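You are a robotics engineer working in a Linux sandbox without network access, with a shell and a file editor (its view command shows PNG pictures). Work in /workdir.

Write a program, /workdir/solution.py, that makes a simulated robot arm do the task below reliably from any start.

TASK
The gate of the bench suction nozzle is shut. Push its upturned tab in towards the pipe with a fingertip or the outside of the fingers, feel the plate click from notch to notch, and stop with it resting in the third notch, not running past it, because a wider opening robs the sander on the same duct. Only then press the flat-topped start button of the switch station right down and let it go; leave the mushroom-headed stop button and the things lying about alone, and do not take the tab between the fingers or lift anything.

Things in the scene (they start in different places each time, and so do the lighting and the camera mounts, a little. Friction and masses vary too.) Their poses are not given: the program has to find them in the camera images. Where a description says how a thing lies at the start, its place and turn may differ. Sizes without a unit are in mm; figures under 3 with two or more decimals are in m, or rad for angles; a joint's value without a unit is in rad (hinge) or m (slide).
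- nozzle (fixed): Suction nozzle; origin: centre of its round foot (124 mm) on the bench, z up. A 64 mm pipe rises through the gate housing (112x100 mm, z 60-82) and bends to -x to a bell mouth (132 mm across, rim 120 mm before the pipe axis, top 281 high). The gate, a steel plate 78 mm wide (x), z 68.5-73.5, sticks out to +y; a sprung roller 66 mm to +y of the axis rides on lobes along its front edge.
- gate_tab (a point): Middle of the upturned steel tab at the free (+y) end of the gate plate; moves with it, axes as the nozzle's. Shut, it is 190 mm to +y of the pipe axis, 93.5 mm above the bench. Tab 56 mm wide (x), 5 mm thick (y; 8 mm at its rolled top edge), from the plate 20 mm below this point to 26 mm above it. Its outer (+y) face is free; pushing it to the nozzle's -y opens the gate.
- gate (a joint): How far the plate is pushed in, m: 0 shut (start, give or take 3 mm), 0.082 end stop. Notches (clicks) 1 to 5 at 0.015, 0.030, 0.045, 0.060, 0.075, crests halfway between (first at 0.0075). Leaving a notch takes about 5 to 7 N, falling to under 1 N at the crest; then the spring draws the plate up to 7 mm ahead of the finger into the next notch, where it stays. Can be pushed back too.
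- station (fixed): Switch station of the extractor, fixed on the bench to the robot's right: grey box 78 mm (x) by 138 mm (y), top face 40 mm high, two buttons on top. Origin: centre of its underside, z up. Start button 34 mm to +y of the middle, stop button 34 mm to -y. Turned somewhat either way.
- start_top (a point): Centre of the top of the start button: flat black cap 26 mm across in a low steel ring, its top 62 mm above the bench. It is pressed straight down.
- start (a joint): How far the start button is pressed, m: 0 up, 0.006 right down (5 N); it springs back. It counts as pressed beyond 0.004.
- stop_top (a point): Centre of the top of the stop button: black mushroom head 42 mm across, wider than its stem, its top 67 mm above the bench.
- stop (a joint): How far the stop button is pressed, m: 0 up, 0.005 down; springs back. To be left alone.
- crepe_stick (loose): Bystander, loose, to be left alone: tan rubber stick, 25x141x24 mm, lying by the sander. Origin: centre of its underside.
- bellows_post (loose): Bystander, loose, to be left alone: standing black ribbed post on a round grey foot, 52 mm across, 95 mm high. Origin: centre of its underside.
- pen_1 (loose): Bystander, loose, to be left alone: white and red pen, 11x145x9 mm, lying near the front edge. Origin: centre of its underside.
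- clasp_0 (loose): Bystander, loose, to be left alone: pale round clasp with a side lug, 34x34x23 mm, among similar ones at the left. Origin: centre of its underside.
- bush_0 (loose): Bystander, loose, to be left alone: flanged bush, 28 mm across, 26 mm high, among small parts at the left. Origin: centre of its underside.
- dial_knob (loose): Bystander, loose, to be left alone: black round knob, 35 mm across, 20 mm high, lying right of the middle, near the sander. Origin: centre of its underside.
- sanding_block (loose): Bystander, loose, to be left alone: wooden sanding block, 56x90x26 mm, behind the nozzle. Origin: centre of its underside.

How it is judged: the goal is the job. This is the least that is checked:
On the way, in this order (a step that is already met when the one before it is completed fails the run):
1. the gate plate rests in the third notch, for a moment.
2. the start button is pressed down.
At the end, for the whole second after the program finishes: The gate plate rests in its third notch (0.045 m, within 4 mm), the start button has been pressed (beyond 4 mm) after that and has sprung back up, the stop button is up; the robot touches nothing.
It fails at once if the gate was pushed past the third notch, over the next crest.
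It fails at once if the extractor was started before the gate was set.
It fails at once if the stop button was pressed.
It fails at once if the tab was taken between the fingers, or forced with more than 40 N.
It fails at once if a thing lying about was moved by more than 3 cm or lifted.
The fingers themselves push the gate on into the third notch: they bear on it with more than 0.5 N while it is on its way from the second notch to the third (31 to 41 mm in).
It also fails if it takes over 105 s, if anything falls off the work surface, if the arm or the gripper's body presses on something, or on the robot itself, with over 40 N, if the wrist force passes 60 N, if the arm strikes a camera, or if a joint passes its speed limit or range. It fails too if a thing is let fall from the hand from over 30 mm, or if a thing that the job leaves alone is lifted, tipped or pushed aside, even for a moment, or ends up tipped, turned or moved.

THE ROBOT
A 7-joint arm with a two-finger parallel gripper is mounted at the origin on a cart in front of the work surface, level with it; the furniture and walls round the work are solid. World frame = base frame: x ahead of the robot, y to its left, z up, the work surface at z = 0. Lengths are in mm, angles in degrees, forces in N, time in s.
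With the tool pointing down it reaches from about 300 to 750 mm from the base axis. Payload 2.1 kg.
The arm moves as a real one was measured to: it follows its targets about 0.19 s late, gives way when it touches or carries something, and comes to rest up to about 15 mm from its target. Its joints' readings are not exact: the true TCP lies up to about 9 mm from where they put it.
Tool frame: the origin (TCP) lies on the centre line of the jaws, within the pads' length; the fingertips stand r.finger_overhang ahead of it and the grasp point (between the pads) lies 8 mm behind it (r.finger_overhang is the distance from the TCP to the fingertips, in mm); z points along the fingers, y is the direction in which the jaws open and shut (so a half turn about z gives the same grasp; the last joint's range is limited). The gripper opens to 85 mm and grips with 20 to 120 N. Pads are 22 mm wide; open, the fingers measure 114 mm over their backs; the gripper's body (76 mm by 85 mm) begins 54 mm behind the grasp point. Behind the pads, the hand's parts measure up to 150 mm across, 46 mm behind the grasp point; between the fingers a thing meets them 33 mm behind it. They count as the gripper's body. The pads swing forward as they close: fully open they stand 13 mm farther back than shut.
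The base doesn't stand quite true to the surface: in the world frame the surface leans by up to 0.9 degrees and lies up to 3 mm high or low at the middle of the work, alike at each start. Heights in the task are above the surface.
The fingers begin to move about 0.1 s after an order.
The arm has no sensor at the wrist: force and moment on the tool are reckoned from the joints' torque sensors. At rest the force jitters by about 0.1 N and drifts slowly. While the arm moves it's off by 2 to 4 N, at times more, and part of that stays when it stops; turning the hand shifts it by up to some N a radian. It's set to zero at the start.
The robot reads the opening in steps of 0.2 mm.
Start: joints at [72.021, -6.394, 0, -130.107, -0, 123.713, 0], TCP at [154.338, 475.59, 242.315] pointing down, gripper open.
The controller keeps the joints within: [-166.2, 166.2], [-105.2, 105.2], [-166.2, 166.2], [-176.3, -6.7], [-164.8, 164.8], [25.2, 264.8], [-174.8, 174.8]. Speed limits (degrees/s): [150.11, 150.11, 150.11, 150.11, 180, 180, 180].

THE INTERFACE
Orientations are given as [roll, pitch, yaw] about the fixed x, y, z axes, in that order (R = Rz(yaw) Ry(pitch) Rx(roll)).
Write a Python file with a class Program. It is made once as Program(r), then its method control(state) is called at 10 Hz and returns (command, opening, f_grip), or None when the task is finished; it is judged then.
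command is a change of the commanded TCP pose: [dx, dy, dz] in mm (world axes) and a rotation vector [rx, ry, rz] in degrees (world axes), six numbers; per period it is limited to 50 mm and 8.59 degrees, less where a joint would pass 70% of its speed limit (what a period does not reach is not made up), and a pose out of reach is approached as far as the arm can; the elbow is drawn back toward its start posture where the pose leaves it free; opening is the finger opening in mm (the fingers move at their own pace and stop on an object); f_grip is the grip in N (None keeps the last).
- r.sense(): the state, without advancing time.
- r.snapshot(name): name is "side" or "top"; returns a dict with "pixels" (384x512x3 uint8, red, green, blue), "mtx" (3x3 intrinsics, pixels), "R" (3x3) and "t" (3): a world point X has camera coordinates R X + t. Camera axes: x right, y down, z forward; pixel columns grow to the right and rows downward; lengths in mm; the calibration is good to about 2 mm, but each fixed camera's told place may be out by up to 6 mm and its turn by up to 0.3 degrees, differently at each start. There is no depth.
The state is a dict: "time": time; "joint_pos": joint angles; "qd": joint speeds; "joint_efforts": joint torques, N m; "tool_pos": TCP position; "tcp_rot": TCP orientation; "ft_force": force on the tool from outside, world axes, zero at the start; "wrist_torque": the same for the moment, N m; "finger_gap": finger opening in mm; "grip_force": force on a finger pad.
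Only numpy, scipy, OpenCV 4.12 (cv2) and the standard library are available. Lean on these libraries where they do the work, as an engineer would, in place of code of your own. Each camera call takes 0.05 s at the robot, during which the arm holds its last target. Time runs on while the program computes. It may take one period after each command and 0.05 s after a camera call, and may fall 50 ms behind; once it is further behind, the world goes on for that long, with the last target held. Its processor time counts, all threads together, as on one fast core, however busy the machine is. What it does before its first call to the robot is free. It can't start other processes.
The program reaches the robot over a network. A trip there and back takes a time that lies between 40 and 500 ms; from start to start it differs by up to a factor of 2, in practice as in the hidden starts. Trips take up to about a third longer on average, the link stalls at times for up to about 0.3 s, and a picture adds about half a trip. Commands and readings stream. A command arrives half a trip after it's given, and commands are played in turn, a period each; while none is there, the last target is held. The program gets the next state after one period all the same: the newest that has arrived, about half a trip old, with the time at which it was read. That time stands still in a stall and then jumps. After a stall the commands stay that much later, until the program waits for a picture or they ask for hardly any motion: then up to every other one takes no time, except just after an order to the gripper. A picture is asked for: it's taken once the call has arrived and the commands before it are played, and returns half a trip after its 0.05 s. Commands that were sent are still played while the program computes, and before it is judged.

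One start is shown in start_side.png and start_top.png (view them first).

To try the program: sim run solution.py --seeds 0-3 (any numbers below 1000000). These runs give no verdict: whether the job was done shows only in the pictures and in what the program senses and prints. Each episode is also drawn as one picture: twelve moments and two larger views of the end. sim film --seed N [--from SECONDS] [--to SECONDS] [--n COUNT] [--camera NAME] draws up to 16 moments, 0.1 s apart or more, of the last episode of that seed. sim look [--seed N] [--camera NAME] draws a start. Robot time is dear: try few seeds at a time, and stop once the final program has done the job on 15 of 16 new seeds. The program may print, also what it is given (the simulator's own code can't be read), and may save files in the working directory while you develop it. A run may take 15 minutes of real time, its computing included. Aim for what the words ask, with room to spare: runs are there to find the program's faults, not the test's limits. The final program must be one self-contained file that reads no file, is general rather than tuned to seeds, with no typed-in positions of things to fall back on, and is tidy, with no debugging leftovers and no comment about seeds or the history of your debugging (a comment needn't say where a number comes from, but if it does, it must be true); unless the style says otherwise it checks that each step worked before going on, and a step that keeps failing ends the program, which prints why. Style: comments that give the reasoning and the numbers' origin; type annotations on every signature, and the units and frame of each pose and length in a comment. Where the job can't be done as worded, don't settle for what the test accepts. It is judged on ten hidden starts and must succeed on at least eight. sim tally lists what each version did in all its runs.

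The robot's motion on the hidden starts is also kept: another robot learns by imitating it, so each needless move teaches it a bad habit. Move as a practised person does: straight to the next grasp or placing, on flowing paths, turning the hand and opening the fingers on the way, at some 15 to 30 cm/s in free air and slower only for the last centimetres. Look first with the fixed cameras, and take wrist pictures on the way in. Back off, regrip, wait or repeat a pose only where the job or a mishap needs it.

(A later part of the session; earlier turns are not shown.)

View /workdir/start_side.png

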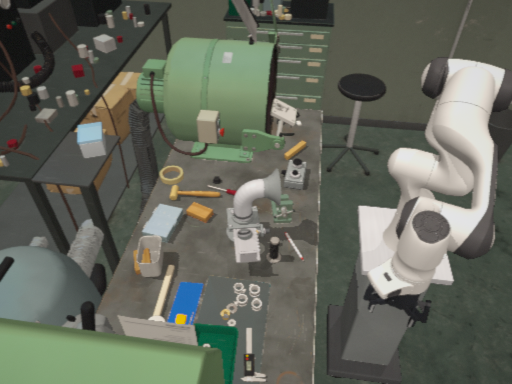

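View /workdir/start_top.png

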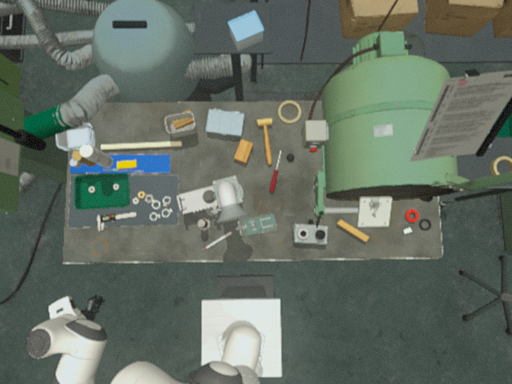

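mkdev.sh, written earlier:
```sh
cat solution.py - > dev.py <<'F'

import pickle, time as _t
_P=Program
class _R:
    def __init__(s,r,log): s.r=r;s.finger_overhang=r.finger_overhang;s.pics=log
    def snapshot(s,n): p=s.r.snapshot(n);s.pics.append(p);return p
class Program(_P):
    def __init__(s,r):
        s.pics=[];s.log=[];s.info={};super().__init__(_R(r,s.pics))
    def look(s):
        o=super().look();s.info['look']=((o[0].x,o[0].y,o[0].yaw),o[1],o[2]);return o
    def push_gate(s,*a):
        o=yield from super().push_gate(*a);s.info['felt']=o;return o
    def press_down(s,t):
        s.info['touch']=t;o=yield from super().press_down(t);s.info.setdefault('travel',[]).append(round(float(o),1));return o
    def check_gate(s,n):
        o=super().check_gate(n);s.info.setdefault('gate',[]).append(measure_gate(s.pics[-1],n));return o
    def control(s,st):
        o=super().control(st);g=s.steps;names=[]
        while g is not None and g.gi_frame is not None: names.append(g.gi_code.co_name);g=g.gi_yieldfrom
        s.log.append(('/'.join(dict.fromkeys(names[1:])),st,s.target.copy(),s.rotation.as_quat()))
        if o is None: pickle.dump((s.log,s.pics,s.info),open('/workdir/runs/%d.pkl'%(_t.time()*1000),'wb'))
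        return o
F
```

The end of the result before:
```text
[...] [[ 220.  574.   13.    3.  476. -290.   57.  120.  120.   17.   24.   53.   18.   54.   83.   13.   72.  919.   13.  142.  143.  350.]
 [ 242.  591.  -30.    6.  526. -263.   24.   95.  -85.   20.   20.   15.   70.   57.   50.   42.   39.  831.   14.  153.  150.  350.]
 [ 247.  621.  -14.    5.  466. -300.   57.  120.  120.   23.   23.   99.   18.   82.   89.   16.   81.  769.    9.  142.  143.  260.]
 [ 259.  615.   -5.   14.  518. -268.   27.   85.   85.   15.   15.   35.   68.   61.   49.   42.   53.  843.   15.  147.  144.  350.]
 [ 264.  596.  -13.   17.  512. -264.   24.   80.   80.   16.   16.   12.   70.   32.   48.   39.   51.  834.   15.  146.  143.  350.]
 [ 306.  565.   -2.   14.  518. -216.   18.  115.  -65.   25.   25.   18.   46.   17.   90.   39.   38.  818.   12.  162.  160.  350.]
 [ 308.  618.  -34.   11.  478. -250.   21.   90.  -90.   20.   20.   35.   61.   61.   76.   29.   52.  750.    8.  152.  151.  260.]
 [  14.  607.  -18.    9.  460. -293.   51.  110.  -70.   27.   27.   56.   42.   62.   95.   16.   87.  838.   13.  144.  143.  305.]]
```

```bash
cd /workdir; sh mkdev.sh; for s in 259 264 220 242; do sim run dev.py --seeds $s | grep -v 'printed\|drawn\|1 run'; python3 summ.py 1 | grep -v trav\ ; done
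```

```bash
cd /workdir; cat solution.py; awk 'length>120' solution.py
```

```text
seed 259: ran (17.93 s, 0.17 s of it while the program computed)
  peaks (forces smoothed over 0.04 s; joint_speed as a share of its limit): {'wrist_N': 12.99, 'joint_speed': 0.3}
    Done: gate set and seen 44 mm in; start button pressed 6.0 mm and let go.
762901.pkl noz [607.9  -9.0  13.4] btn [ 510.0 -267.5] touch [  0.3 203.5  96.3] maxin 45.8 maxlead3 9.4 g 3.3/2.6 gate None travel [6.0]
     press err [-3.9  2.7 -2.3] slide [ 0.1 -0.2 -6.0] tilt 26 roterr 1.4 gmax 5.2 clear 17 q [  -7.0   20.0  -14.0 -127.0  -39.0  146.0  -73.0] qmax [ 16.0  39.0 146.0  74.0] roterrmax 27 qdmax [18.0 30.0 14.0 19.0 16.0 34.0 54.0] T 16.3
     low over post 314 vise 186  freeF 3.6
seed 264: ran (17.59 s, 0.16 s of it while the program computed)
  peaks (forces smoothed over 0.04 s; joint_speed as a share of its limit): {'wrist_N': 12.81, 'joint_speed': 0.28}
    Done: gate set and seen 45 mm in; start button pressed 6.1 mm and let go.
785434.pkl noz [603.1 -11.9  16.7] btn [ 519.0 -263.0] touch [ -0.3 204.3  97.3] maxin 45.4 maxlead3 8.4 g 3.3/3.0 gate None travel [6.1]
     press err [-4.2  3.0 -2.6] slide [ 0.0 -0.1 -5.6] tilt 26 roterr 1.4 gmax 5.3 clear 13 q [  -6.0   22.0  -14.0 -124.0  -36.0  142.0  -70.0] qmax [ 16.0  36.0 143.0  71.0] roterrmax 22 qdmax [19.0 31.0 14.0 18.0 16.0 37.0 51.0] T 16.1
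     low over post 159 vise 186  freeF 4.5
seed 220: ran (18.13 s, 0.17 s of it while the program computed)
  peaks (forces smoothed over 0.04 s; joint_speed as a share of its limit): {'wrist_N': 15.37, 'joint_speed': 0.39}
    Done: gate set and seen 44 mm in; start button pressed 6.1 mm and let go.
809760.pkl noz [574.7  17.9   3.2] btn [ 475.5 -285.5] touch [  2.4 200.5  94.0] maxin 46.0 maxlead3 8.7 g 3.2/2.8 gate None travel [6.1]
     press err [-1.3  2.5 -5.2] slide [ 0.2  0.0 -5.5] tilt 53 roterr 1.3 gmax 5.8 clear 21 q [ -16.0   15.0   -7.0 -141.0 -125.0  145.0  -24.0] qmax [ 15.0 126.0 145.0  60.0] roterrmax 35 qdmax [30.0 52.0 13.0 32.0 71.0 40.0 58.0] T 16.5
     low over post 215 vise 106  freeF 4.1
seed 242: ran (17.61 s, 0.18 s of it while the program computed)
  peaks (forces smoothed over 0.04 s; joint_speed as a share of its limit): {'wrist_N': 11.48, 'joint_speed': 0.22}
    Done: gate set and seen 45 mm in; start button pressed 6.2 mm and let go.
834011.pkl noz [591.5 -24.4   6.6] btn [ 528.0 -258.5] touch [  0.9 197.5  96.1] maxin 45.4 maxlead3 8.8 g 5.3/2.5 gate None travel [6.2]
     press err [-2.4  1.3 -1.9] slide [ 0.0 -0.1 -6.2] tilt 23 roterr 1.4 gmax 4.5 clear 16 q [ -10.0   21.0  -13.0 -126.0  -37.0  151.0   96.0] qmax [ 16.0  37.0 151.0  96.0] roterrmax 28 qdmax [20.0 31.0 14.0 19.0 16.0 33.0 40.0] T 16.1
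     low over post 316 vise 189  freeF 5.2
```

```text
"""Click the suction nozzle's gate into its third notch, then press the start button.

One picture from the top camera locates the nozzle, the start button and the
sander's bracket, which overhangs the switch station. The back of one shut
finger pushes the tab while the clicks are counted by feel. A second picture
confirms the notch before the fingertips press the button.

Lengths are in mm, forces in N, times in s and angles in degrees.
Frames: "world" is the robot's base frame. "Nozzle" has its origin in the
centre of the nozzle's foot, z up and the gate towards +y. "Tip" has the tool's
axes and its origin between the ends of the shut fingers.
"""
from __future__ import annotations

from dataclasses import dataclass
from itertools import product
from typing import Any, Generator, Optional

import cv2
import numpy as np
from scipy.interpolate import BSpline
from scipy.ndimage import map_coordinates
from scipy.optimize import minimize
from scipy.spatial.distance import cdist
from scipy.spatial.transform import Rotation

Array = np.ndarray
Picture = dict[str, Array]
Command = tuple[Array, float, float]  # pose change (world), opening, grip
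Steps = Generator[Command, None, Any]

PERIOD = 0.1
UP = np.array([0.0, 0.0, 1.0])

# Nozzle frame, gate shut. From the task's description:
FOOT_RADIUS = 62.0
HOUSING_HALF_LENGTH = 50.0
PLATE_TOP = 73.5
PLATE_HALF_WIDTH = 39.0
PLATE_END_Y = 192.5
TAB_EDGE_Y = 194.0  # outer side of the tab's rolled top edge
NOTCH_PITCH = 15.0
GATE_GOAL = 3 * NOTCH_PITCH
# Measured in rectified top pictures:
HOLE_Y = 75.0
HOLE_RADIUS = 26.0
PLATE_FAR_END_Y = -47.0

# Start button. Heights are above the bench; the ring was measured in pictures.
CAP_TOP = 62.0
CAP_RADIUS = 13.0
RING_RADIUS = 21.0
RING_BELOW_PRESSED_CAP = 2.0
FULL_PRESS = 4.8  # least felt travel taken as right down: 6 mm less the error of feeling it
# The button's spring as the pad reads it, measured: N at first touch, and N per mm.
SPRING_PRELOAD = 0.75
SPRING_RATE = 0.27

# Hand.
PAD_HALF_WIDTH = 11.0
FINGER_BACK = 7.0  # from the jaws' centre line to the back of a shut pad; measured by touch
GRIP = 40.0  # keeps the shut fingers firm against each other
# The pad reads about half of an outside push on the shut fingers, and zero in
# free air, so it is the main sense of touch. The wrist force, which is off by
# some N in motion, only backs it up.
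PAD_TOUCH = 0.4
WRIST_TOUCH = 4.5

# Free motion, mm/s and mm/s^2. Braking is gentle as the arm trails its target.
CRUISE = 250.0
ACCELERATION = 600.0
BRAKING = 350.0
FEEL_SPEED = 25.0  # over the last centimetres before a touch

# The tab's top edge (119.5 high) then meets the middle of the 38 mm long pad,
# which leaves over 15 mm either way for the errors of arm and bench.
PUSH_HEIGHT = 98.0
TAB_STANDOFF = 25.0  # more than the camera's and the arm's errors together
BUTTON_STANDOFF = 16.0  # likewise for the errors in height


class StepFailed(Exception):
    """A step did not work, and the program is to stop."""


def about_z(angle: float) -> Rotation:
    """Turn about the vertical by `angle` degrees."""
    return Rotation.from_euler("z", angle, degrees=True)


def pointing_down(yaw: float) -> Rotation:
    """Tool orientation (world) with the fingers down and tool x at `yaw` degrees."""
    return Rotation.from_euler("xyz", [180.0, 0.0, yaw], degrees=True)


@dataclass
class Nozzle:
    """The nozzle's pose in the world frame: x, y in mm, yaw in degrees."""

    x: float
    y: float
    yaw: float

    def to_world(self, points: Any) -> Array:
        """Points (mm) from the nozzle frame to the world frame."""
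        return about_z(self.yaw).apply(points) + [self.x, self.y, 0.0]


# ---------------------------------------------------------------- seeing


def project(picture: Picture, points: Array) -> Array:
    """Pixel (column, row) of world points (mm)."""
    rays = (points @ picture["R"].T + picture["t"]) @ picture["mtx"].T
    return rays[..., :2] / rays[..., 2:]


def paleness(picture: Picture) -> Array:
    """The darkest colour channel: high on steel, low on painted or wooden things."""
    return picture["pixels"].min(axis=2).astype(np.float32)


def sample(picture: Picture, image: Array, points: Array) -> Array:
    """Values of a one-channel image of `picture` at world points (mm)."""
    pixels = project(picture, points)
    return map_coordinates(image, [pixels[..., 1], pixels[..., 0]], order=1, mode="nearest")


def plan_view(picture: Picture, image: Array, height: float, step: float,
              y_range: tuple[float, float]) -> tuple[Array, Array]:
    """Resample the level plane at `height` within the arm's reach (world, mm).

    Returns the view (rows along x, columns along y) and each cell's world point.
    """
    x, y = np.meshgrid(np.arange(300.0, 820.0, step), np.arange(*y_range, step), indexing="ij")
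    points = np.dstack([x, y, np.full_like(x, height)])
    pixels = project(picture, points).astype(np.float32)
    return cv2.remap(image, pixels, None, cv2.INTER_LINEAR), points


def edge(start: tuple, end: tuple, outward: tuple) -> Array:
    """Rows of (point, outward normal) along a straight edge (nozzle frame, mm)."""
    points = np.linspace(start, end, int(np.linalg.norm(np.subtract(end, start)) / 3) + 2)
    return np.hstack([points, np.tile([*outward, 0.0], (len(points), 1))])


def edge_contrast(picture: Picture, image: Array, nozzle: Nozzle, edges: Array) -> Array:
    """How much paler the image is inside than outside, at each edge point."""
    across = 2.5 * edges[:, 3:]  # mm; a pixel covers about 4
    inside = sample(picture, image, nozzle.to_world(edges[:, :3] - across))
    outside = sample(picture, image, nozzle.to_world(edges[:, :3] + across))
    return inside - outside


def level_directions(angles: Array) -> Array:
    """Level unit vectors at these angles (degrees) from the x axis."""
    return np.column_stack([np.cos(np.radians(angles)), np.sin(np.radians(angles)), np.zeros(len(angles))])


def hole_edges(gate: float) -> Array:
    """The part of the plate's hole that shows outside the housing with the gate `gate` mm in."""
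    radial = level_directions(np.arange(-18.0, 199.0, 6.0))
    rim = [0.0, HOLE_Y - gate, PLATE_TOP] + HOLE_RADIUS * radial
    return np.hstack([rim, -radial])[rim[:, 1] > HOUSING_HALF_LENGTH + 8]


def tab_edges(gate: float) -> Array:
    """The outline of the plate's tab end with the gate `gate` mm in."""
    return np.vstack([
        edge((-24, TAB_EDGE_Y - gate, 116), (24, TAB_EDGE_Y - gate, 116), (0, 1)),
        edge((-37, PLATE_END_Y - gate, PLATE_TOP), (-30, PLATE_END_Y - gate, PLATE_TOP), (0, 1)),
    ])


def find_nozzle(picture: Picture) -> Optional[Nozzle]:
    """Match the shut plate, a pale strip with a hole, then fit its edges."""
    image = paleness(picture)
    step, half, middle_y = 4.0, 26, 125.0  # template: cell (mm), half size (cells), centre
    view, points = plan_view(picture, image, PLATE_TOP, step, (-300.0, 500.0))
    cells = step * np.arange(-half, half + 1)
    offsets = np.dstack(np.meshgrid(cells, cells, [0.0], indexing="ij")).reshape(-1, 3)
    best_score, best = 0.55, None  # the plate scores about 0.8
    for yaw in np.arange(-40.0, 41.0, 4.0):
        x, y, _ = about_z(-yaw).apply(offsets).T.reshape(3, len(cells), len(cells))
        y = y + middle_y
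        plate = (abs(x) < PLATE_HALF_WIDTH) & (y < TAB_EDGE_Y) & (np.hypot(x, y - HOLE_Y) > HOLE_RADIUS)
        near = (abs(x) < PLATE_HALF_WIDTH + 15) & (y > 55) & (y < TAB_EDGE_Y + 20)
        scores = cv2.matchTemplate(view, plate.astype(np.float32), cv2.TM_CCOEFF_NORMED,
                                   mask=near.astype(np.float32))
        _, score, _, (column, row) = cv2.minMaxLoc(np.nan_to_num(scores, posinf=0.0))
        if score > best_score:
            origin = points[row + half, column + half] - about_z(yaw).apply([0, middle_y, 0])
            best_score, best = score, np.array([origin[0], origin[1], yaw])
    if best is None:
        return None

    edges = np.vstack([
        tab_edges(0.0),
        hole_edges(0.0),
        edge((PLATE_HALF_WIDTH, 58, PLATE_TOP), (PLATE_HALF_WIDTH, 185, PLATE_TOP), (1, 0)),
        edge((-PLATE_HALF_WIDTH, 158, PLATE_TOP), (-PLATE_HALF_WIDTH, 187, PLATE_TOP), (-1, 0)),
        edge((56, -44, 82), (56, 44, 82), (1, 0)),  # back of the housing
    ])
    fit = minimize(lambda pose: -edge_contrast(picture, image, Nozzle(*pose), edges).mean(), best,
                   method="Nelder-Mead",
                   options={"initial_simplex": np.vstack([best, best + np.diag([3, 3, 2])]),
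                            "xatol": 0.1, "fatol": 0.1})
    return Nozzle(*fit.x)


def measure_gate(picture: Picture, nozzle: Nozzle) -> Optional[float]:
    """How far the gate is in (mm), from the plate's ends and its hole; None if unclear.

    The nozzle's pose comes from the same camera, so its mounting error cancels.
    """
    image = np.log(paleness(picture) + 10.0)  # ratios stay the same in a shadow
    gates = np.arange(-3.0, 83.0)
    scores = []
    for gate in gates:
        cues = [tab_edges(gate), hole_edges(gate)]
        far_y = PLATE_FAR_END_Y - gate
        if far_y < -FOOT_RADIUS - 8:  # nearer in, the pale foot would pass for the far end
            cues.append(edge((-30, far_y, PLATE_TOP), (30, far_y, PLATE_TOP), (0, -1)))
        # Each cue counts for at most 1, so that one stark edge of a tool or a
        # shadow cannot outvote the cues' agreement.
        scores.append(np.mean([np.tanh(edge_contrast(picture, image, nozzle, cue) / 0.3).mean()
                               for cue in cues if len(cue)]))
    # In clear view the right place scores over 0.7 and wrong ones up to about 0.5.
    return float(gates[np.argmax(scores)]) if max(scores) > 0.6 else None


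def find_start_button(picture: Picture) -> Optional[Array]:
    """Centre of the cap's top (world, mm): a black disc in a bright ring on a grey box.

    Only its left (+y) part is matched, as the sander's clamp lever may hide the rest.
    """
    pale = paleness(picture)
    bright = picture["pixels"].max(axis=2).astype(np.float32)  # low on black, but not on red
    step, half = 1.5, 18  # template: cell (mm), half size (cells)
    view, points = plan_view(picture, pale, CAP_TOP, step, (-500.0, 0.0))
    bench = np.median(view)
    cells = step * np.arange(-half, half + 1)
    x, y = np.meshgrid(cells, cells, indexing="ij")
    radius = np.hypot(x, y)
    template = np.select([radius < CAP_RADIUS, radius < RING_RADIUS], [0.0, 1.0], 0.75)
    template = cv2.GaussianBlur(template.astype(np.float32), (0, 0), 2.5 / step)
    visible = (radius <= cells[-1]) & (y > -5)
    scores = cv2.matchTemplate(view, template, cv2.TM_CCOEFF_NORMED, mask=visible.astype(np.float32))
    scores = np.nan_to_num(scores, posinf=0.0)
    left = level_directions(np.linspace(0.0, 180.0, 19))
    buttons = []  # best match first
    while True:
        _, score, _, (column, row) = cv2.minMaxLoc(scores)
        if score < 0.75:  # the start button scores about 0.9
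            break
        cv2.circle(scores, (column, row), half, 0.0, -1)
        centre = points[row + half, column + half]
        # A button is black, and what surrounds it is paler than the bench, which
        # rules out the loose knob. The bench close by shares any large shadow.
        cap = sample(picture, bright, centre[None])[0]
        ring = np.median(sample(picture, pale, centre + (CAP_RADIUS + RING_RADIUS) / 2 * left))
        near_bench = np.median(sample(picture, pale, centre + 65 * left))
        if ring > 1.3 * max(cap, min(bench, near_bench)):
            buttons.append(centre)
    # The stop button can match too, but it lies 68 mm to the start button's right.
    on_station = [centre for centre in buttons if np.linalg.norm(centre - buttons[0]) < 80]
    return max(on_station, key=lambda centre: centre[1], default=None)


def find_bracket(picture: Picture) -> Optional[Array]:
    """Front end of the sander's bracket (world, mm, at z = 0), or None.

    The sander is the largest green thing on the right, and the bracket, about
    200 mm high, is its part nearest the robot.
    """
    view, points = plan_view(picture, picture["pixels"].astype(np.float32), 200.0, 3.0, (-450.0, -100.0))
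    red, green, blue = cv2.split(view)
    mask = (green > 1.15 * red) & (green > 1.04 * blue) & (green > 60)
    mask = cv2.morphologyEx(mask.astype(np.uint8), cv2.MORPH_OPEN, np.ones((3, 3), np.uint8))
    count, labels, stats, _ = cv2.connectedComponentsWithStats(mask)
    if count < 2:
        return None
    sander = points[labels == 1 + np.argmax(stats[1:, cv2.CC_STAT_AREA])]
    front = sander[:, 0].min()
    return np.array([front, np.median(sander[sander[:, 0] < front + 50, 1]), 0.0])


# ---------------------------------------------------------------- planning

# The shut hand and the wrist as balls (x, y, z, radius; tip frame, mm), from the
# task's sizes and from pictures.
HAND_BALLS = np.array([
    [0, 0, -15, 16], [0, 0, -40, 22],  # pads
    [0, 28, -62, 22], [0, -28, -62, 22], [0, 45, -85, 24], [0, -45, -85, 24],  # linkages
    [0, 42, -108, 24], [0, -42, -108, 24],
    [24, 0, -87, 14], [-24, 0, -87, 14],  # gripper's body
    [0, 0, -105, 43], [0, 0, -130, 43], [0, 0, -160, 43],
    [0, 0, -195, 48], [0, 0, -235, 50], [0, 0, -285, 65],  # wrist
    [58, 34, -195, 25], [34, 58, -195, 25],  # handle on the last link
], dtype=float)
# The forearm as balls (back from joint 6, sideways along its axis, radius; mm). It
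# bulges to one side. The radii include about 5 mm for the elbow's swing.
FOREARM_BALLS = np.array([[0, -10, 63], [5, 78, 59], [70, 85, 39], [125, 80, 35], [190, 35, 66]], dtype=float)
CLUTTER_TOP = 100.0  # the post is 95 mm high, the vice and the loose things less


def arm_posture(tips: Array, rotations: Rotation) -> tuple[Array, Array]:
    """Forearm balls' centres (world, mm) and joints 4 to 7 (degrees) for tip poses (world, mm).

    The link sizes are a Franka arm's, which reproduce the task's start pose. The
    elbow is taken to be upright, where the controller draws it.
    """
    shoulder, upper_arm, forearm, wrist_offset, tip_to_wrist = 333.0, 326.6, 392.8, 88.0, 280.4
    # The elbow lies off both links' axes; the lengths above are to it, at these angles.
    upper_arm_skew, forearm_skew = np.radians([14.6, 12.1])
    along = rotations.apply([0.0, 0.0, 1.0])
    hub = tips - tip_to_wrist * along
    wrist = hub
    for _ in range(4):  # the wrist's offset points along the forearm, which in turn depends on it
        reach, rise = np.hypot(wrist[:, 0], wrist[:, 1]), wrist[:, 2] - shoulder
        span = np.hypot(reach, rise)
        at_wrist = np.arccos(np.clip((forearm ** 2 + span ** 2 - upper_arm ** 2) / (2 * forearm * span), -1, 1))
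        pitch = np.arctan2(rise, reach) - at_wrist - forearm_skew
        axis = np.column_stack([wrist[:, :2] * (np.cos(pitch) / reach)[:, None], np.sin(pitch)])
        sideways = np.cross(axis, along)
< truncated lines 326-410 >
                 * Rotation.from_euler("xz", np.column_stack([np.full_like(yaw, 180.0), yaw]), degrees=True))
    # The pads' low edge is on the side of the lean. It may overhang the cap there
    # until it would land on the ring, so aim it at the middle of that range.
    angle = np.radians(tilt)
    edge_offset = PAD_HALF_WIDTH * np.cos(angle)
    aim = np.minimum(edge_offset, RING_BELOW_PRESSED_CAP / 2 / np.tan(angle))
    touch = button + lean * (aim - edge_offset)[:, None] + np.outer(PAD_HALF_WIDTH * np.sin(angle), UP)
    pressed_gap, strain = assess(touch - 6.0 * UP, rotations, obstacles)
    hover_gap, _ = assess(touch + BUTTON_STANDOFF * UP, rotations, obstacles)
    gap = np.minimum(pressed_gap, hover_gap)
    # A gap of some 25 mm amply covers the arm's errors, and a little of it is given up
    # where that spares the wrist. Beyond that, lean and turn as little as may be.
    cost = 0.15 * np.maximum(0.0, 28.0 - gap) ** 2 + 4 * strain + tilt + 0.1 * azimuth + 0.05 * abs(yaw)
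    best = int(np.argmin(cost))
    if gap[best] < 8.0:
        raise StepFailed("there is no room for the hand over the start button")
    return Press(touch[best], rotations[best], lean[best])


def curve(controls: Any, count: int = 150) -> Array:
    """`count` evenly spaced points on the B-spline with these controls (world, mm)."""
    degree = min(3, len(controls) - 1)
    knots = np.r_[[0.0] * degree, np.linspace(0, 1, len(controls) - degree + 1), [1.0] * degree]
    spline = BSpline(knots, np.array(controls), degree)
    fine = np.linspace(0, 1, 300)
    travelled = np.r_[0.0, np.cumsum(np.linalg.norm(np.diff(spline(fine), axis=0), axis=1))]
    return spline(np.interp(np.linspace(0, travelled[-1], count), travelled, fine))


def path_length(points: Array) -> float:
    """Length (mm) of a path."""
    return float(np.linalg.norm(np.diff(points, axis=0), axis=1).sum())


def turning(start: Rotation, end: Rotation, shares: Array) -> Rotation:
    """Orientations (world) at these shares of a path; the turn eases in and out.

    The hand tilts in one plane while it spins about its own axis, so on the way
    it leans only in the direction in which it ends up leaning.
    """
    eased = 0.5 - 0.5 * np.cos(np.pi * np.clip(shares / 0.92, 0.0, 1.0))
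    tilt, _ = Rotation.align_vectors(end.apply(UP), start.apply(UP))
    spin = (tilt * start).inv() * end
    return (Rotation.from_rotvec(np.outer(eased, tilt.as_rotvec())) * start
            * Rotation.from_rotvec(np.outer(eased, spin.as_rotvec())))


def plan_crossing(nozzle: Nozzle, press: Press, obstacles: Array) -> list[Array]:
    """Spline controls (world, mm) from the set gate to above the button.

    The hand backs off the tab and rises, sweeps round the front of the bell
    mouth, and comes down along its own axis. Of a family of such arcs this is
    the shortest that keeps clear. Heights from 170 mm pass well over the clutter.
    """
    tab_y = TAB_EDGE_Y + FINGER_BACK - GATE_GOAL
    shares = np.linspace(0, 1, 30)
    rotations = turning(pointing_down(nozzle.yaw), press.rotation, shares)
    best_cost, best = np.inf, []
    for front, side, height in product(range(80, 321, 40), (0.0, -80.0), range(170, 351, 45)):
        controls = [*nozzle.to_world([[0, tab_y - 10, PUSH_HEIGHT], [0, tab_y + 35, PUSH_HEIGHT + 10],
                                      [-0.6 * front, tab_y + 20, height], [-front, 70, height],
                                      [-front, side - 40, height]]),
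                    press.hover + 50 * press.away, press.hover]
        tips = curve(controls, len(shares))
        gaps, strain = assess(tips, rotations, obstacles)
        # At speed the arm cuts corners, so it wants a wider gap than at the button.
        cost = path_length(tips) + np.sum(0.3 * np.maximum(0.0, 45.0 - gaps) ** 2 + strain ** 2)
        if cost < best_cost:
            best_cost, best = cost, controls
    return best


# ---------------------------------------------------------------- acting


class Program:
    """Runs the job as a generator that yields one command per period."""

    def __init__(self, r: Any) -> None:
        self.robot = r
        self.overhang = np.array([0.0, 0.0, r.finger_overhang])  # TCP to tip (tool frame, mm)
        self.state: dict[str, Any] = {}
        self.fresh = True  # False while the link stalls and the state is a repeat
        self.target = np.zeros(3)  # commanded tip position (world, mm)
        self.rotation = Rotation.identity()  # commanded tool orientation (world)
        self.steps = self.job()

    def control(self, state: dict[str, Any]) -> Optional[Command]:
        """The next command, or None once the job is done or has been given up."""
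        self.fresh = state["time"] != self.state.get("time")
        self.state = state
        try:
            return next(self.steps, None)
        except StepFailed as failure:
            print(f"Stopped: {failure}.")
            return None

    def measured_rotation(self) -> Rotation:
        """Tool orientation (world) as last read."""
        return Rotation.from_euler("xyz", self.state["tcp_rot"], degrees=True)

    def tip(self) -> Array:
        """Tip position (world, mm) as last read."""
        return self.state["tool_pos"] + self.measured_rotation().apply(self.overhang)

    def command(self, target: Array, rotation: Optional[Rotation] = None) -> Command:
        """Send the shut fingertips to `target` (world, mm), turning the tool if asked."""
        rotation = self.rotation if rotation is None else rotation
        shift = target - self.target - rotation.apply(self.overhang) + self.rotation.apply(self.overhang)
        turn = (rotation * self.rotation.inv()).as_rotvec(degrees=True)
        self.target, self.rotation = target, rotation
        return np.r_[shift, turn], 0.0, GRIP

    def move(self, controls: list[Array], rotation: Rotation, end_speed: float = 0.0) -> Steps:
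        """Flow from the present target along a spline (controls: world, mm), turning on the way."""
        points = curve([self.target, *controls])
        length = path_length(points)
        along = np.linspace(0, length, len(points))
        speeds = np.minimum(CRUISE, np.sqrt(np.minimum(
            2 * ACCELERATION * along, end_speed ** 2 + 2 * BRAKING * (length - along))))
        times = np.r_[0.0, np.cumsum(2 * np.diff(along) / (speeds[1:] + speeds[:-1]))]
        ticks = np.linspace(0, times[-1], int(np.ceil(times[-1] / PERIOD)) + 1)[1:]
        reached = np.interp(ticks, times, along)
        rotations = turning(self.rotation, rotation, reached / length)
        for distance, orientation in zip(reached, rotations):
            yield self.command(np.array([np.interp(distance, along, axis) for axis in points.T]), orientation)

    def steer(self, line_point: Array, direction: Array) -> Array:
        """Target shift (world, mm) that draws the tip towards a line.

        Joint friction leaves the arm some mm off its target. The gain is low and
        the error clipped because a correction takes about 0.5 s to show.
        """
        error = line_point - self.tip()
        error -= (error @ direction) * direction
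        return 0.12 * np.clip(error, -6.0, 6.0)

    def touching(self, direction: Array, free_force: Array) -> bool:
        """Whether the fingers, going in `direction` (world), bear on something."""
        resistance = (free_force - self.state["ft_force"]) @ direction
        return self.state["grip_force"] > PAD_TOUCH or resistance > WRIST_TOUCH

    def look(self) -> tuple[Nozzle, Array, Array]:
        """The nozzle's pose, the cap's top and the bracket's front end (world, mm)."""
        for _ in range(3):
            picture = self.robot.snapshot("top")
            found = {"nozzle": find_nozzle(picture), "start button": find_start_button(picture),
                     "sander": find_bracket(picture)}
            missing = [name for name, place in found.items() if place is None]
            if not missing:
                return tuple(found.values())
        raise StepFailed(f"could not find the {' or the '.join(missing)} in three pictures")

    def push_gate(self, nozzle: Nozzle, gate: float, via: list[Array]) -> Steps:
        """Go by `via` (world, mm) to the tab, now `gate` mm in, and click it to the third notch.

        Returns how much farther on (world vector, mm) the tab was felt than seen.
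        """
        inward = about_z(nozzle.yaw).apply([0.0, -1.0, 0.0])
        expected = nozzle.to_world([0.0, TAB_EDGE_Y + FINGER_BACK - gate, PUSH_HEIGHT])
        standoff = expected - TAB_STANDOFF * inward
        # The jaws lie along the push, so only the back of one finger meets the tab.
        yield from self.move([*via, standoff - 45 * inward + 10 * UP, standoff],
                             pointing_down(nozzle.yaw), FEEL_SPEED)

        free_force = self.state["ft_force"]
        while not self.touching(inward, free_force):
            if (self.tip() - expected) @ inward > TAB_STANDOFF or (self.target - expected) @ inward > 60:
                yield from self.move([standoff, standoff + 60 * UP], self.rotation)
                raise StepFailed("the tab was not felt where it was seen")
            advance = FEEL_SPEED * PERIOD * inward + self.steer(expected, inward)
            yield self.command(self.target + advance * self.fresh)
        touch = self.tip()

        # The arm is soft (0.4 N/mm): the finger stands still while the target runs
        # some 20 mm ahead, then jumps with the plate to the next notch. So the
        # clicks are read from the finger's travel, never from the target. From about
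        # 14 mm/s the jump can carry on through a notch. The last click is taken
        # slower still, so that what is commanded before the news of it arrives
        # stays well short of the 15 mm that would force one more.
        while (position := gate + (self.tip() - touch) @ inward) < GATE_GOAL - 4.5:  # 3 mm past the crest
            if (self.target - self.tip()) @ inward > 55:  # about 20 N
                yield from self.move([standoff, standoff + 60 * UP], self.rotation)
                raise StepFailed(f"the gate is stuck {position:.0f} mm in")
            speed = 11.0 if position < NOTCH_PITCH + 4.0 else 6.5
            yield self.command(self.target + speed * PERIOD * inward * self.fresh)
        return ((touch - expected) @ inward) * inward

    def press_down(self, touch: Array) -> Steps:
        """Press straight down through `touch` (tip, world, mm) to a hard stop.

        Returns how far (mm) the thing under the fingertips gave way.
        """
        free_force = self.state["ft_force"]
        free_height, touch_height = self.tip()[2], None
        # The button bottoms out at 5 N, 2.5 N on the pad; go a little beyond that.
        while self.state["grip_force"] < 3.3 and (self.state["ft_force"] - free_force)[2] < 10.0:
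            height = self.tip()[2]
            if height < touch[2] - 22 or self.target[2] < touch[2] - 50:
                return 0.0  # lower than the pressed cap can be
            advance = -(FEEL_SPEED if height > touch[2] + 12 else 17.0) * PERIOD * UP
            if touch_height is None:
                if self.touching(-UP, free_force):
                    # The touch fell between two readings; the spring tells how far in the cap is by now.
                    depth = max(0.0, self.state["grip_force"] - SPRING_PRELOAD) / SPRING_RATE
                    touch_height = min(free_height, height + depth)
                else:
                    free_height = height
                    advance += self.steer(touch, UP)
            yield self.command(self.target + advance * self.fresh)
        return 0.0 if touch_height is None else touch_height - self.tip()[2]

    def let_go(self, press: Press) -> Steps:
        """Rise off the button and back along the hand, until the fingers are read to be clear."""
        yield from self.move([press.hover, press.hover + 20 * press.away], press.rotation)
        for _ in range(20):
            if self.state["grip_force"] < PAD_TOUCH and self.tip()[2] > press.touch[2] + 10:
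                return
            yield self.command(self.target)
        raise StepFailed("the fingers did not come clear of the start button")

    def press_start(self, press: Press) -> Steps:
        """From `press.hover`, press the start button right down and let it go; returns its travel (mm)."""
        # The cap gives 6 mm; ring and box do not give. A miss is likeliest along the
        # lean, so try a cap's radius to either side, first away from the stop button.
        for side in (0, 1, -1):
            attempt = press.shifted(side * CAP_RADIUS * press.lean)
            if side:
                yield from self.move([attempt.hover], attempt.rotation)
            travel = yield from self.press_down(attempt.touch)
            yield from self.let_go(attempt)
            if travel > FULL_PRESS:
                return travel
        raise StepFailed("the start button did not go right down in three tries")

    def job(self) -> Steps:
        """Look, set the gate, confirm it, start the extractor."""
        self.target, self.rotation = self.tip(), self.measured_rotation()
        nozzle, button, bracket = self.look()
        obstacles = obstacle_balls(nozzle, bracket)
        press = plan_press(button, obstacles)
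        crossing = plan_crossing(nozzle, press, obstacles)

        gate = 0.0
        via = [nozzle.to_world([-90.0, 330.0, 170.0])]  # high over the small parts, to behind the tab
        for _ in range(2):
            felt_offset = yield from self.push_gate(nozzle, gate, via)
            # The camera's and the arm's errors change little across the bench, so most
            # of the disagreement felt at the tab is taken to hold at the button too.
            aimed = press.shifted(0.7 * np.clip(felt_offset, -12.0, 12.0))
            yield from self.move([*crossing[1:-1], aimed.hover], aimed.rotation)
            # The hand no longer hides the tab. Should the picture be unclear all the
            # same, the count of the clicks stands on its own.
            seen = measure_gate(self.robot.snapshot("top"), nozzle)
            gate = GATE_GOAL if seen is None else NOTCH_PITCH * round(seen / NOTCH_PITCH)
            if gate == GATE_GOAL:
                travel = yield from self.press_start(aimed)
                evidence = "by feel alone" if seen is None else f"and seen {seen:.0f} mm in"
                print(f"Done: gate set {evidence}; start button pressed {travel:.1f} mm and let go.")
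                return
            if gate > GATE_GOAL:
                raise StepFailed("the gate ran past the third notch, so the extractor is left off")
            # Short of the notch: go back round the bell mouth the same way and push on.
            via = [*crossing[-2:2:-1], nozzle.to_world([-90.0, 290.0 - gate, 190.0])]
        raise StepFailed("the gate is still short of the third notch after two pushes")
```

```bash
cd /workdir; python3 - <<'E'
s=open('solution.py').read()
for a,b in [("  # likewise for the errors in height","  # about the most that arm and bench together are off in height"),
("""Of a family of such arcs this is
    the shortest that keeps clear. Heights from 170 mm pass well over the clutter.""","""Of a family of such arcs, the best
    trade of length against gap and strain is taken. Heights from 170 mm pass well
    over the clutter.""")]:
    assert a in s; s=s.replace(a,b)
open('solution.py','w').write(s)
E
sim run solution.py --seeds 400-407 | grep -v 'printed\|drawn'
```

```text
seed 400: ran (18.42 s, 0.19 s of it while the program computed)
  peaks (forces smoothed over 0.04 s; joint_speed as a share of its limit): {'wrist_N': 13.08, 'joint_speed': 0.3}
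    Done: gate set by feel alone; start button pressed 5.9 mm and let go.
seed 401: ran (17.58 s, 0.19 s of it while the program computed)
  peaks (forces smoothed over 0.04 s; joint_speed as a share of its limit): {'wrist_N': 13.46, 'joint_speed': 0.35}
    Done: gate set and seen 45 mm in; start button pressed 5.9 mm and let go.
seed 402: ran (17.92 s, 0.19 s of it while the program computed)
  peaks (forces smoothed over 0.04 s; joint_speed as a share of its limit): {'wrist_N': 16.5, 'joint_speed': 0.38}
    Done: gate set and seen 44 mm in; start button pressed 6.1 mm and let go.
seed 403: ran (17.72 s, 0.19 s of it while the program computed)
  peaks (forces smoothed over 0.04 s; joint_speed as a share of its limit): {'wrist_N': 18.08, 'joint_speed': 0.35}
    Done: gate set and seen 45 mm in; start button pressed 6.3 mm and let go.
seed 404: ran (17.87 s, 0.17 s of it while the program computed)
  peaks (forces smoothed over 0.04 s; joint_speed as a share of its limit): {'wrist_N': 12.92, 'joint_speed': 0.31}
    Done: gate set and seen 44 mm in; start button pressed 6.0 mm and let go.
seed 405: ran (17.07 s, 0.18 s of it while the program computed)
  peaks (forces smoothed over 0.04 s; joint_speed as a share of its limit): {'wrist_N': 16.27, 'joint_speed': 0.35}
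    Done: gate set and seen 45 mm in; start button pressed 6.2 mm and let go.
seed 406: ran (17.79 s, 0.19 s of it while the program computed)
  peaks (forces smoothed over 0.04 s; joint_speed as a share of its limit): {'wrist_N': 16.92, 'joint_speed': 0.39}
    Done: gate set and seen 45 mm in; start button pressed 6.1 mm and let go.
seed 407: ran (17.16 s, 0.19 s of it while the program computed)
  peaks (forces smoothed over 0.04 s; joint_speed as a share of its limit): {'wrist_N': 13.44, 'joint_speed': 0.35}
    Done: gate set and seen 45 mm in; start button pressed 6.3 mm and let go.
8 run
```

```bash
cd /workdir; sim run solution.py --seeds 408-415 | grep -v 'printed\|drawn'; ls pics/film_*_400.png; cp pics/film_*_400.png z2.png
python3 - <<'E'
import cv2,glob,numpy as np
ims=[]
for s in range(400,416):
    a=cv2.imread(glob.glob(f'pics/film_*_{s}.png')[0]);im=cv2.resize(a[800:990,180:430],None,fx=2,fy=2,interpolation=cv2.INTER_CUBIC);cv2.putText(im,str(s),(4,16),0,.6,(0,255,255));ims.append(im)
cv2.imwrite('z1.png',np.vstack([np.hstack(ims[i:i+4]) for i in range(0,16,4)]))
E
sim tally | tail -30
```

View /workdir/z1.png

View /workdir/z2.png

```text
seed 408: ran (17.37 s, 0.18 s of it while the program computed)
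  peaks (forces smoothed over 0.04 s; joint_speed as a share of its limit): {'wrist_N': 11.85, 'joint_speed': 0.35}
    Done: gate set and seen 45 mm in; start button pressed 6.1 mm and let go.
seed 409: ran (18.62 s, 0.21 s of it while the program computed)
  peaks (forces smoothed over 0.04 s; joint_speed as a share of its limit): {'wrist_N': 16.35, 'joint_speed': 0.36}
    Done: gate set and seen 45 mm in; start button pressed 6.1 mm and let go.
seed 410: ran (17.57 s, 0.18 s of it while the program computed)
  peaks (forces smoothed over 0.04 s; joint_speed as a share of its limit): {'wrist_N': 17.62, 'joint_speed': 0.36}
    Done: gate set and seen 45 mm in; start button pressed 6.1 mm and let go.
seed 411: ran (17.69 s, 0.18 s of it while the program computed)
  peaks (forces smoothed over 0.04 s; joint_speed as a share of its limit): {'wrist_N': 15.63, 'joint_speed': 0.31}
    Done: gate set and seen 45 mm in; start button pressed 6.0 mm and let go.
seed 412: ran (17.43 s, 0.17 s of it while the program computed)
  peaks (forces smoothed over 0.04 s; joint_speed as a share of its limit): {'wrist_N': 12.79, 'joint_speed': 0.39}
    Done: gate set and seen 45 mm in; start button pressed 6.0 mm and let go.
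seed 413: ran (18.05 s, 0.17 s of it while the program computed)
  peaks (forces smoothed over 0.04 s; joint_speed as a share of its limit): {'wrist_N': 16.62, 'joint_speed': 0.39}
    Done: gate set and seen 42 mm in; start button pressed 6.1 mm and let go.
seed 414: ran (17.48 s, 0.18 s of it while the program computed)
  peaks (forces smoothed over 0.04 s; joint_speed as a share of its limit): {'wrist_N': 14.73, 'joint_speed': 0.33}
    Done: gate set and seen 45 mm in; start button pressed 6.1 mm and let go.
seed 415: ran (18.0 s, 0.18 s of it while the program computed)
  peaks (forces smoothed over 0.04 s; joint_speed as a share of its limit): {'wrist_N': 16.78, 'joint_speed': 0.39}
    Done: gate set and seen 45 mm in; start button pressed 6.0 mm and let go.
8 run
pics/film_49_400.png
version 1, grab.py: 1 runs, on seeds 0; peak wrist force 0 N, highest fall 0 mm, largest shift of a thing to be left alone 0 mm
version 2, grab.py: 14 runs, on seeds 1-13,107; peak wrist force 0 N, highest fall 0 mm, largest shift of a thing to be left alone 0 mm
version 3, exp1.py: 1 runs, on seeds 3; peak wrist force 17 N, highest fall 0 mm, largest shift of a thing to be left alone 0 mm
version 4, dev.py: 7 runs, on seeds 5-11; peak wrist force 18 N, highest fall 0 mm, largest shift of a thing to be left alone 0 mm
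version 5, fault.py: 1 runs, on seeds 4; peak wrist force 20 N, highest fall 0 mm, largest shift of a thing to be left alone 0 mm
version 6, fault.py: 1 runs, on seeds 12; peak wrist force 13 N, highest fall 0 mm, largest shift of a thing to be left alone 0 mm
version 7, solution.py: 8 runs, on seeds 100-107; peak wrist force 37 N, highest fall 0 mm, largest shift of a thing to be left alone 0 mm
version 8, dev.py: 4 runs, on seeds 107,247,259,264; peak wrist force 21 N, highest fall 0 mm, largest shift of a thing to be left alone 0 mm
version 9, dev.py: 4 runs, on seeds 220,242,259,264; peak wrist force 15 N, highest fall 0 mm, largest shift of a thing to be left alone 0 mm
version 10, solution.py as it stands: 16 runs, on seeds 400-415; peak wrist force 18 N, highest fall 0 mm, largest shift of a thing to be left alone 0 mm
```

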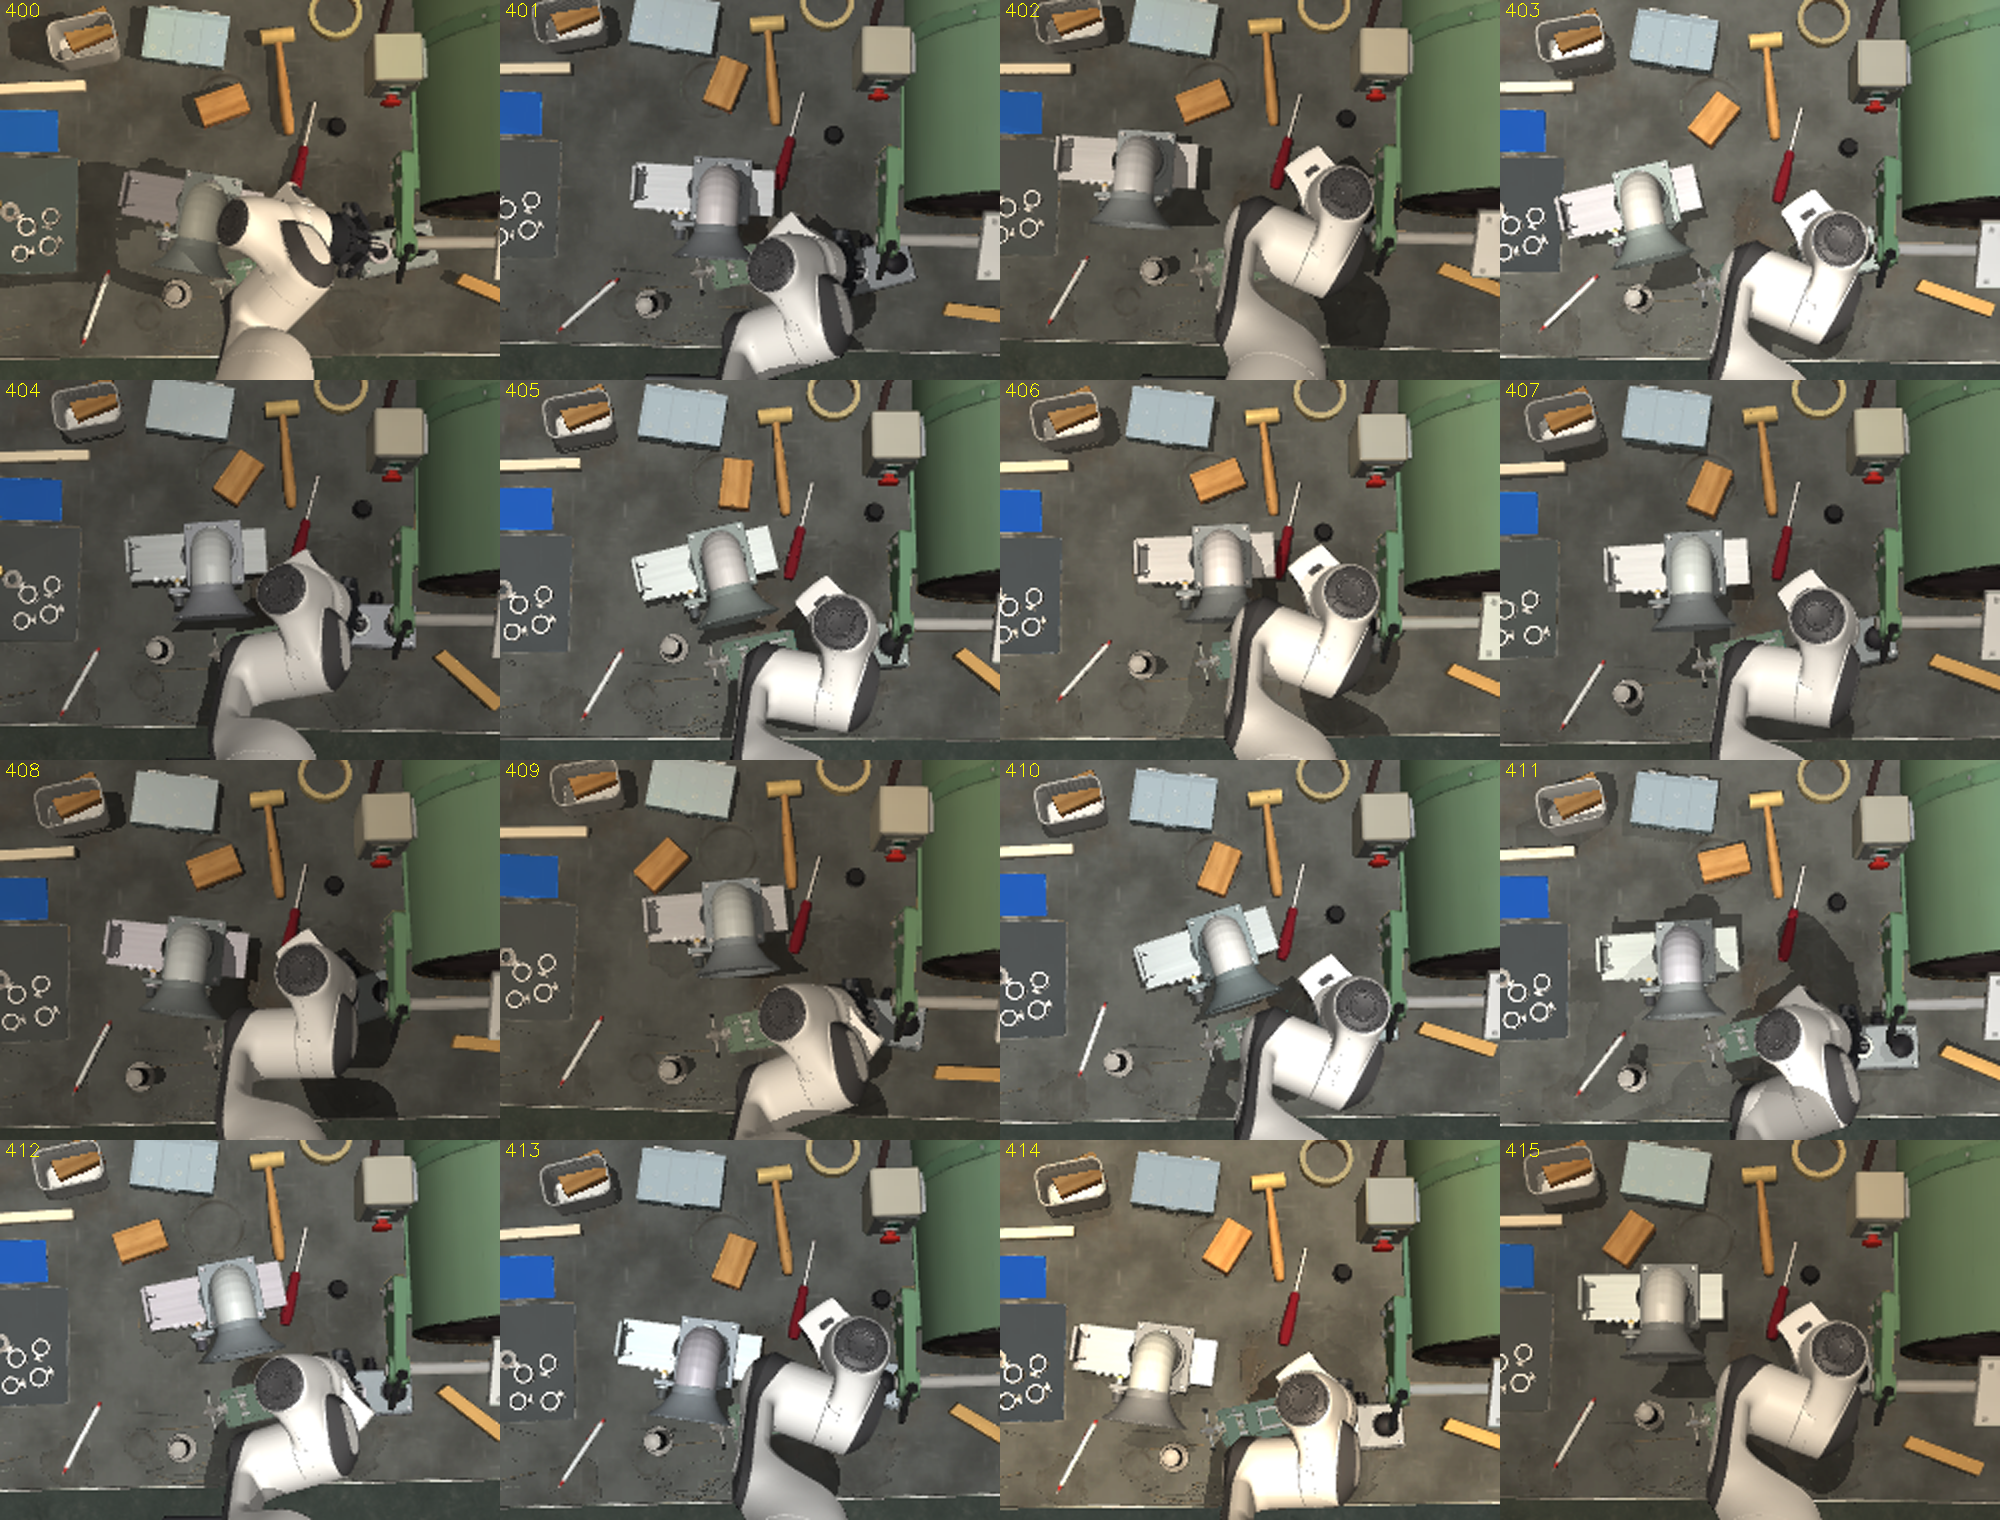

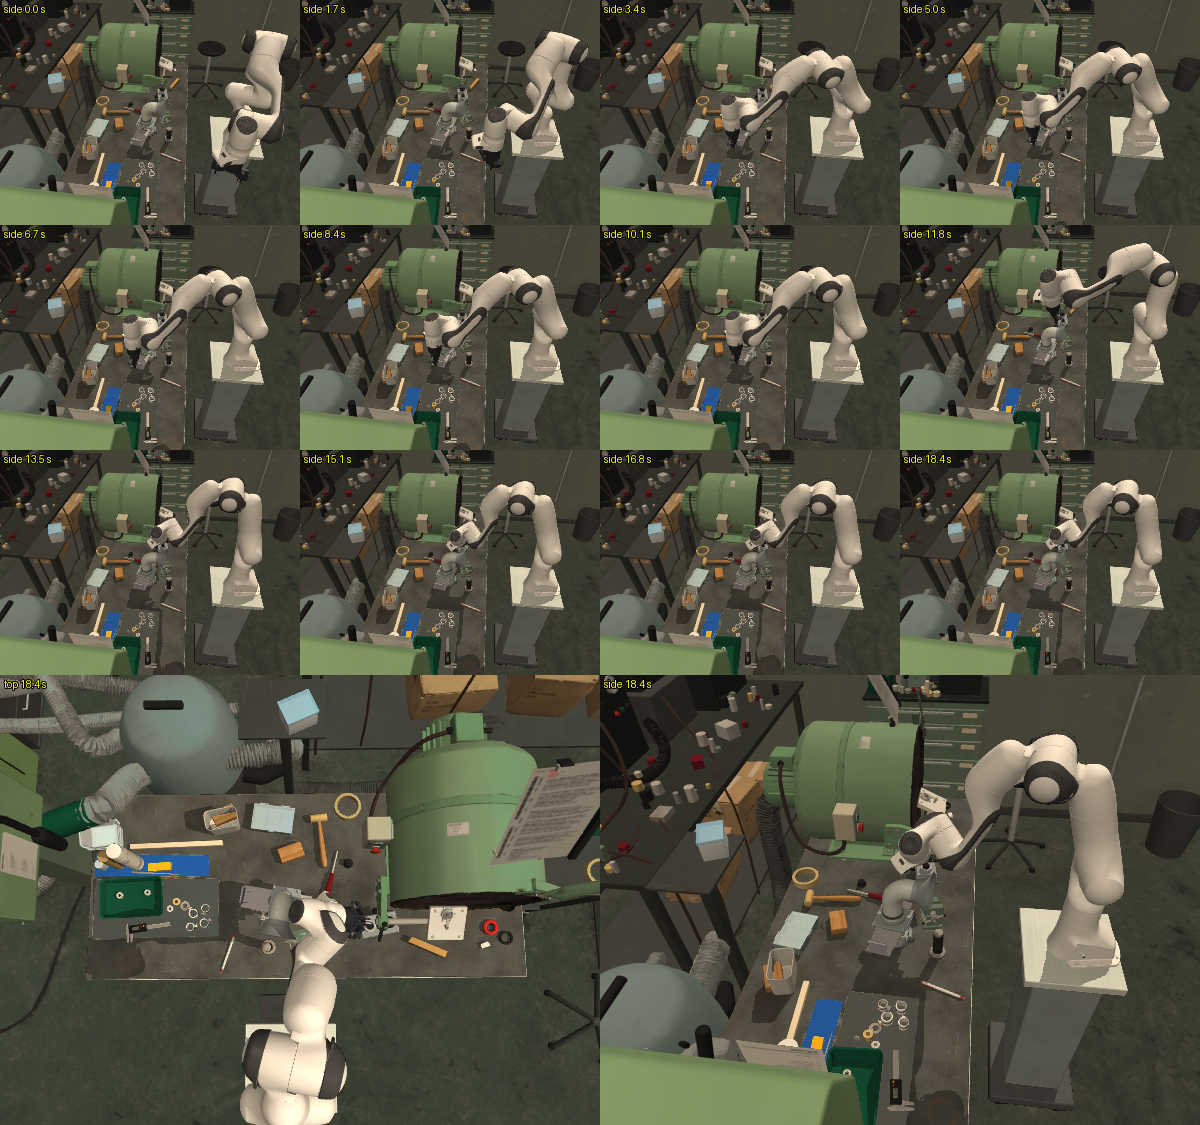

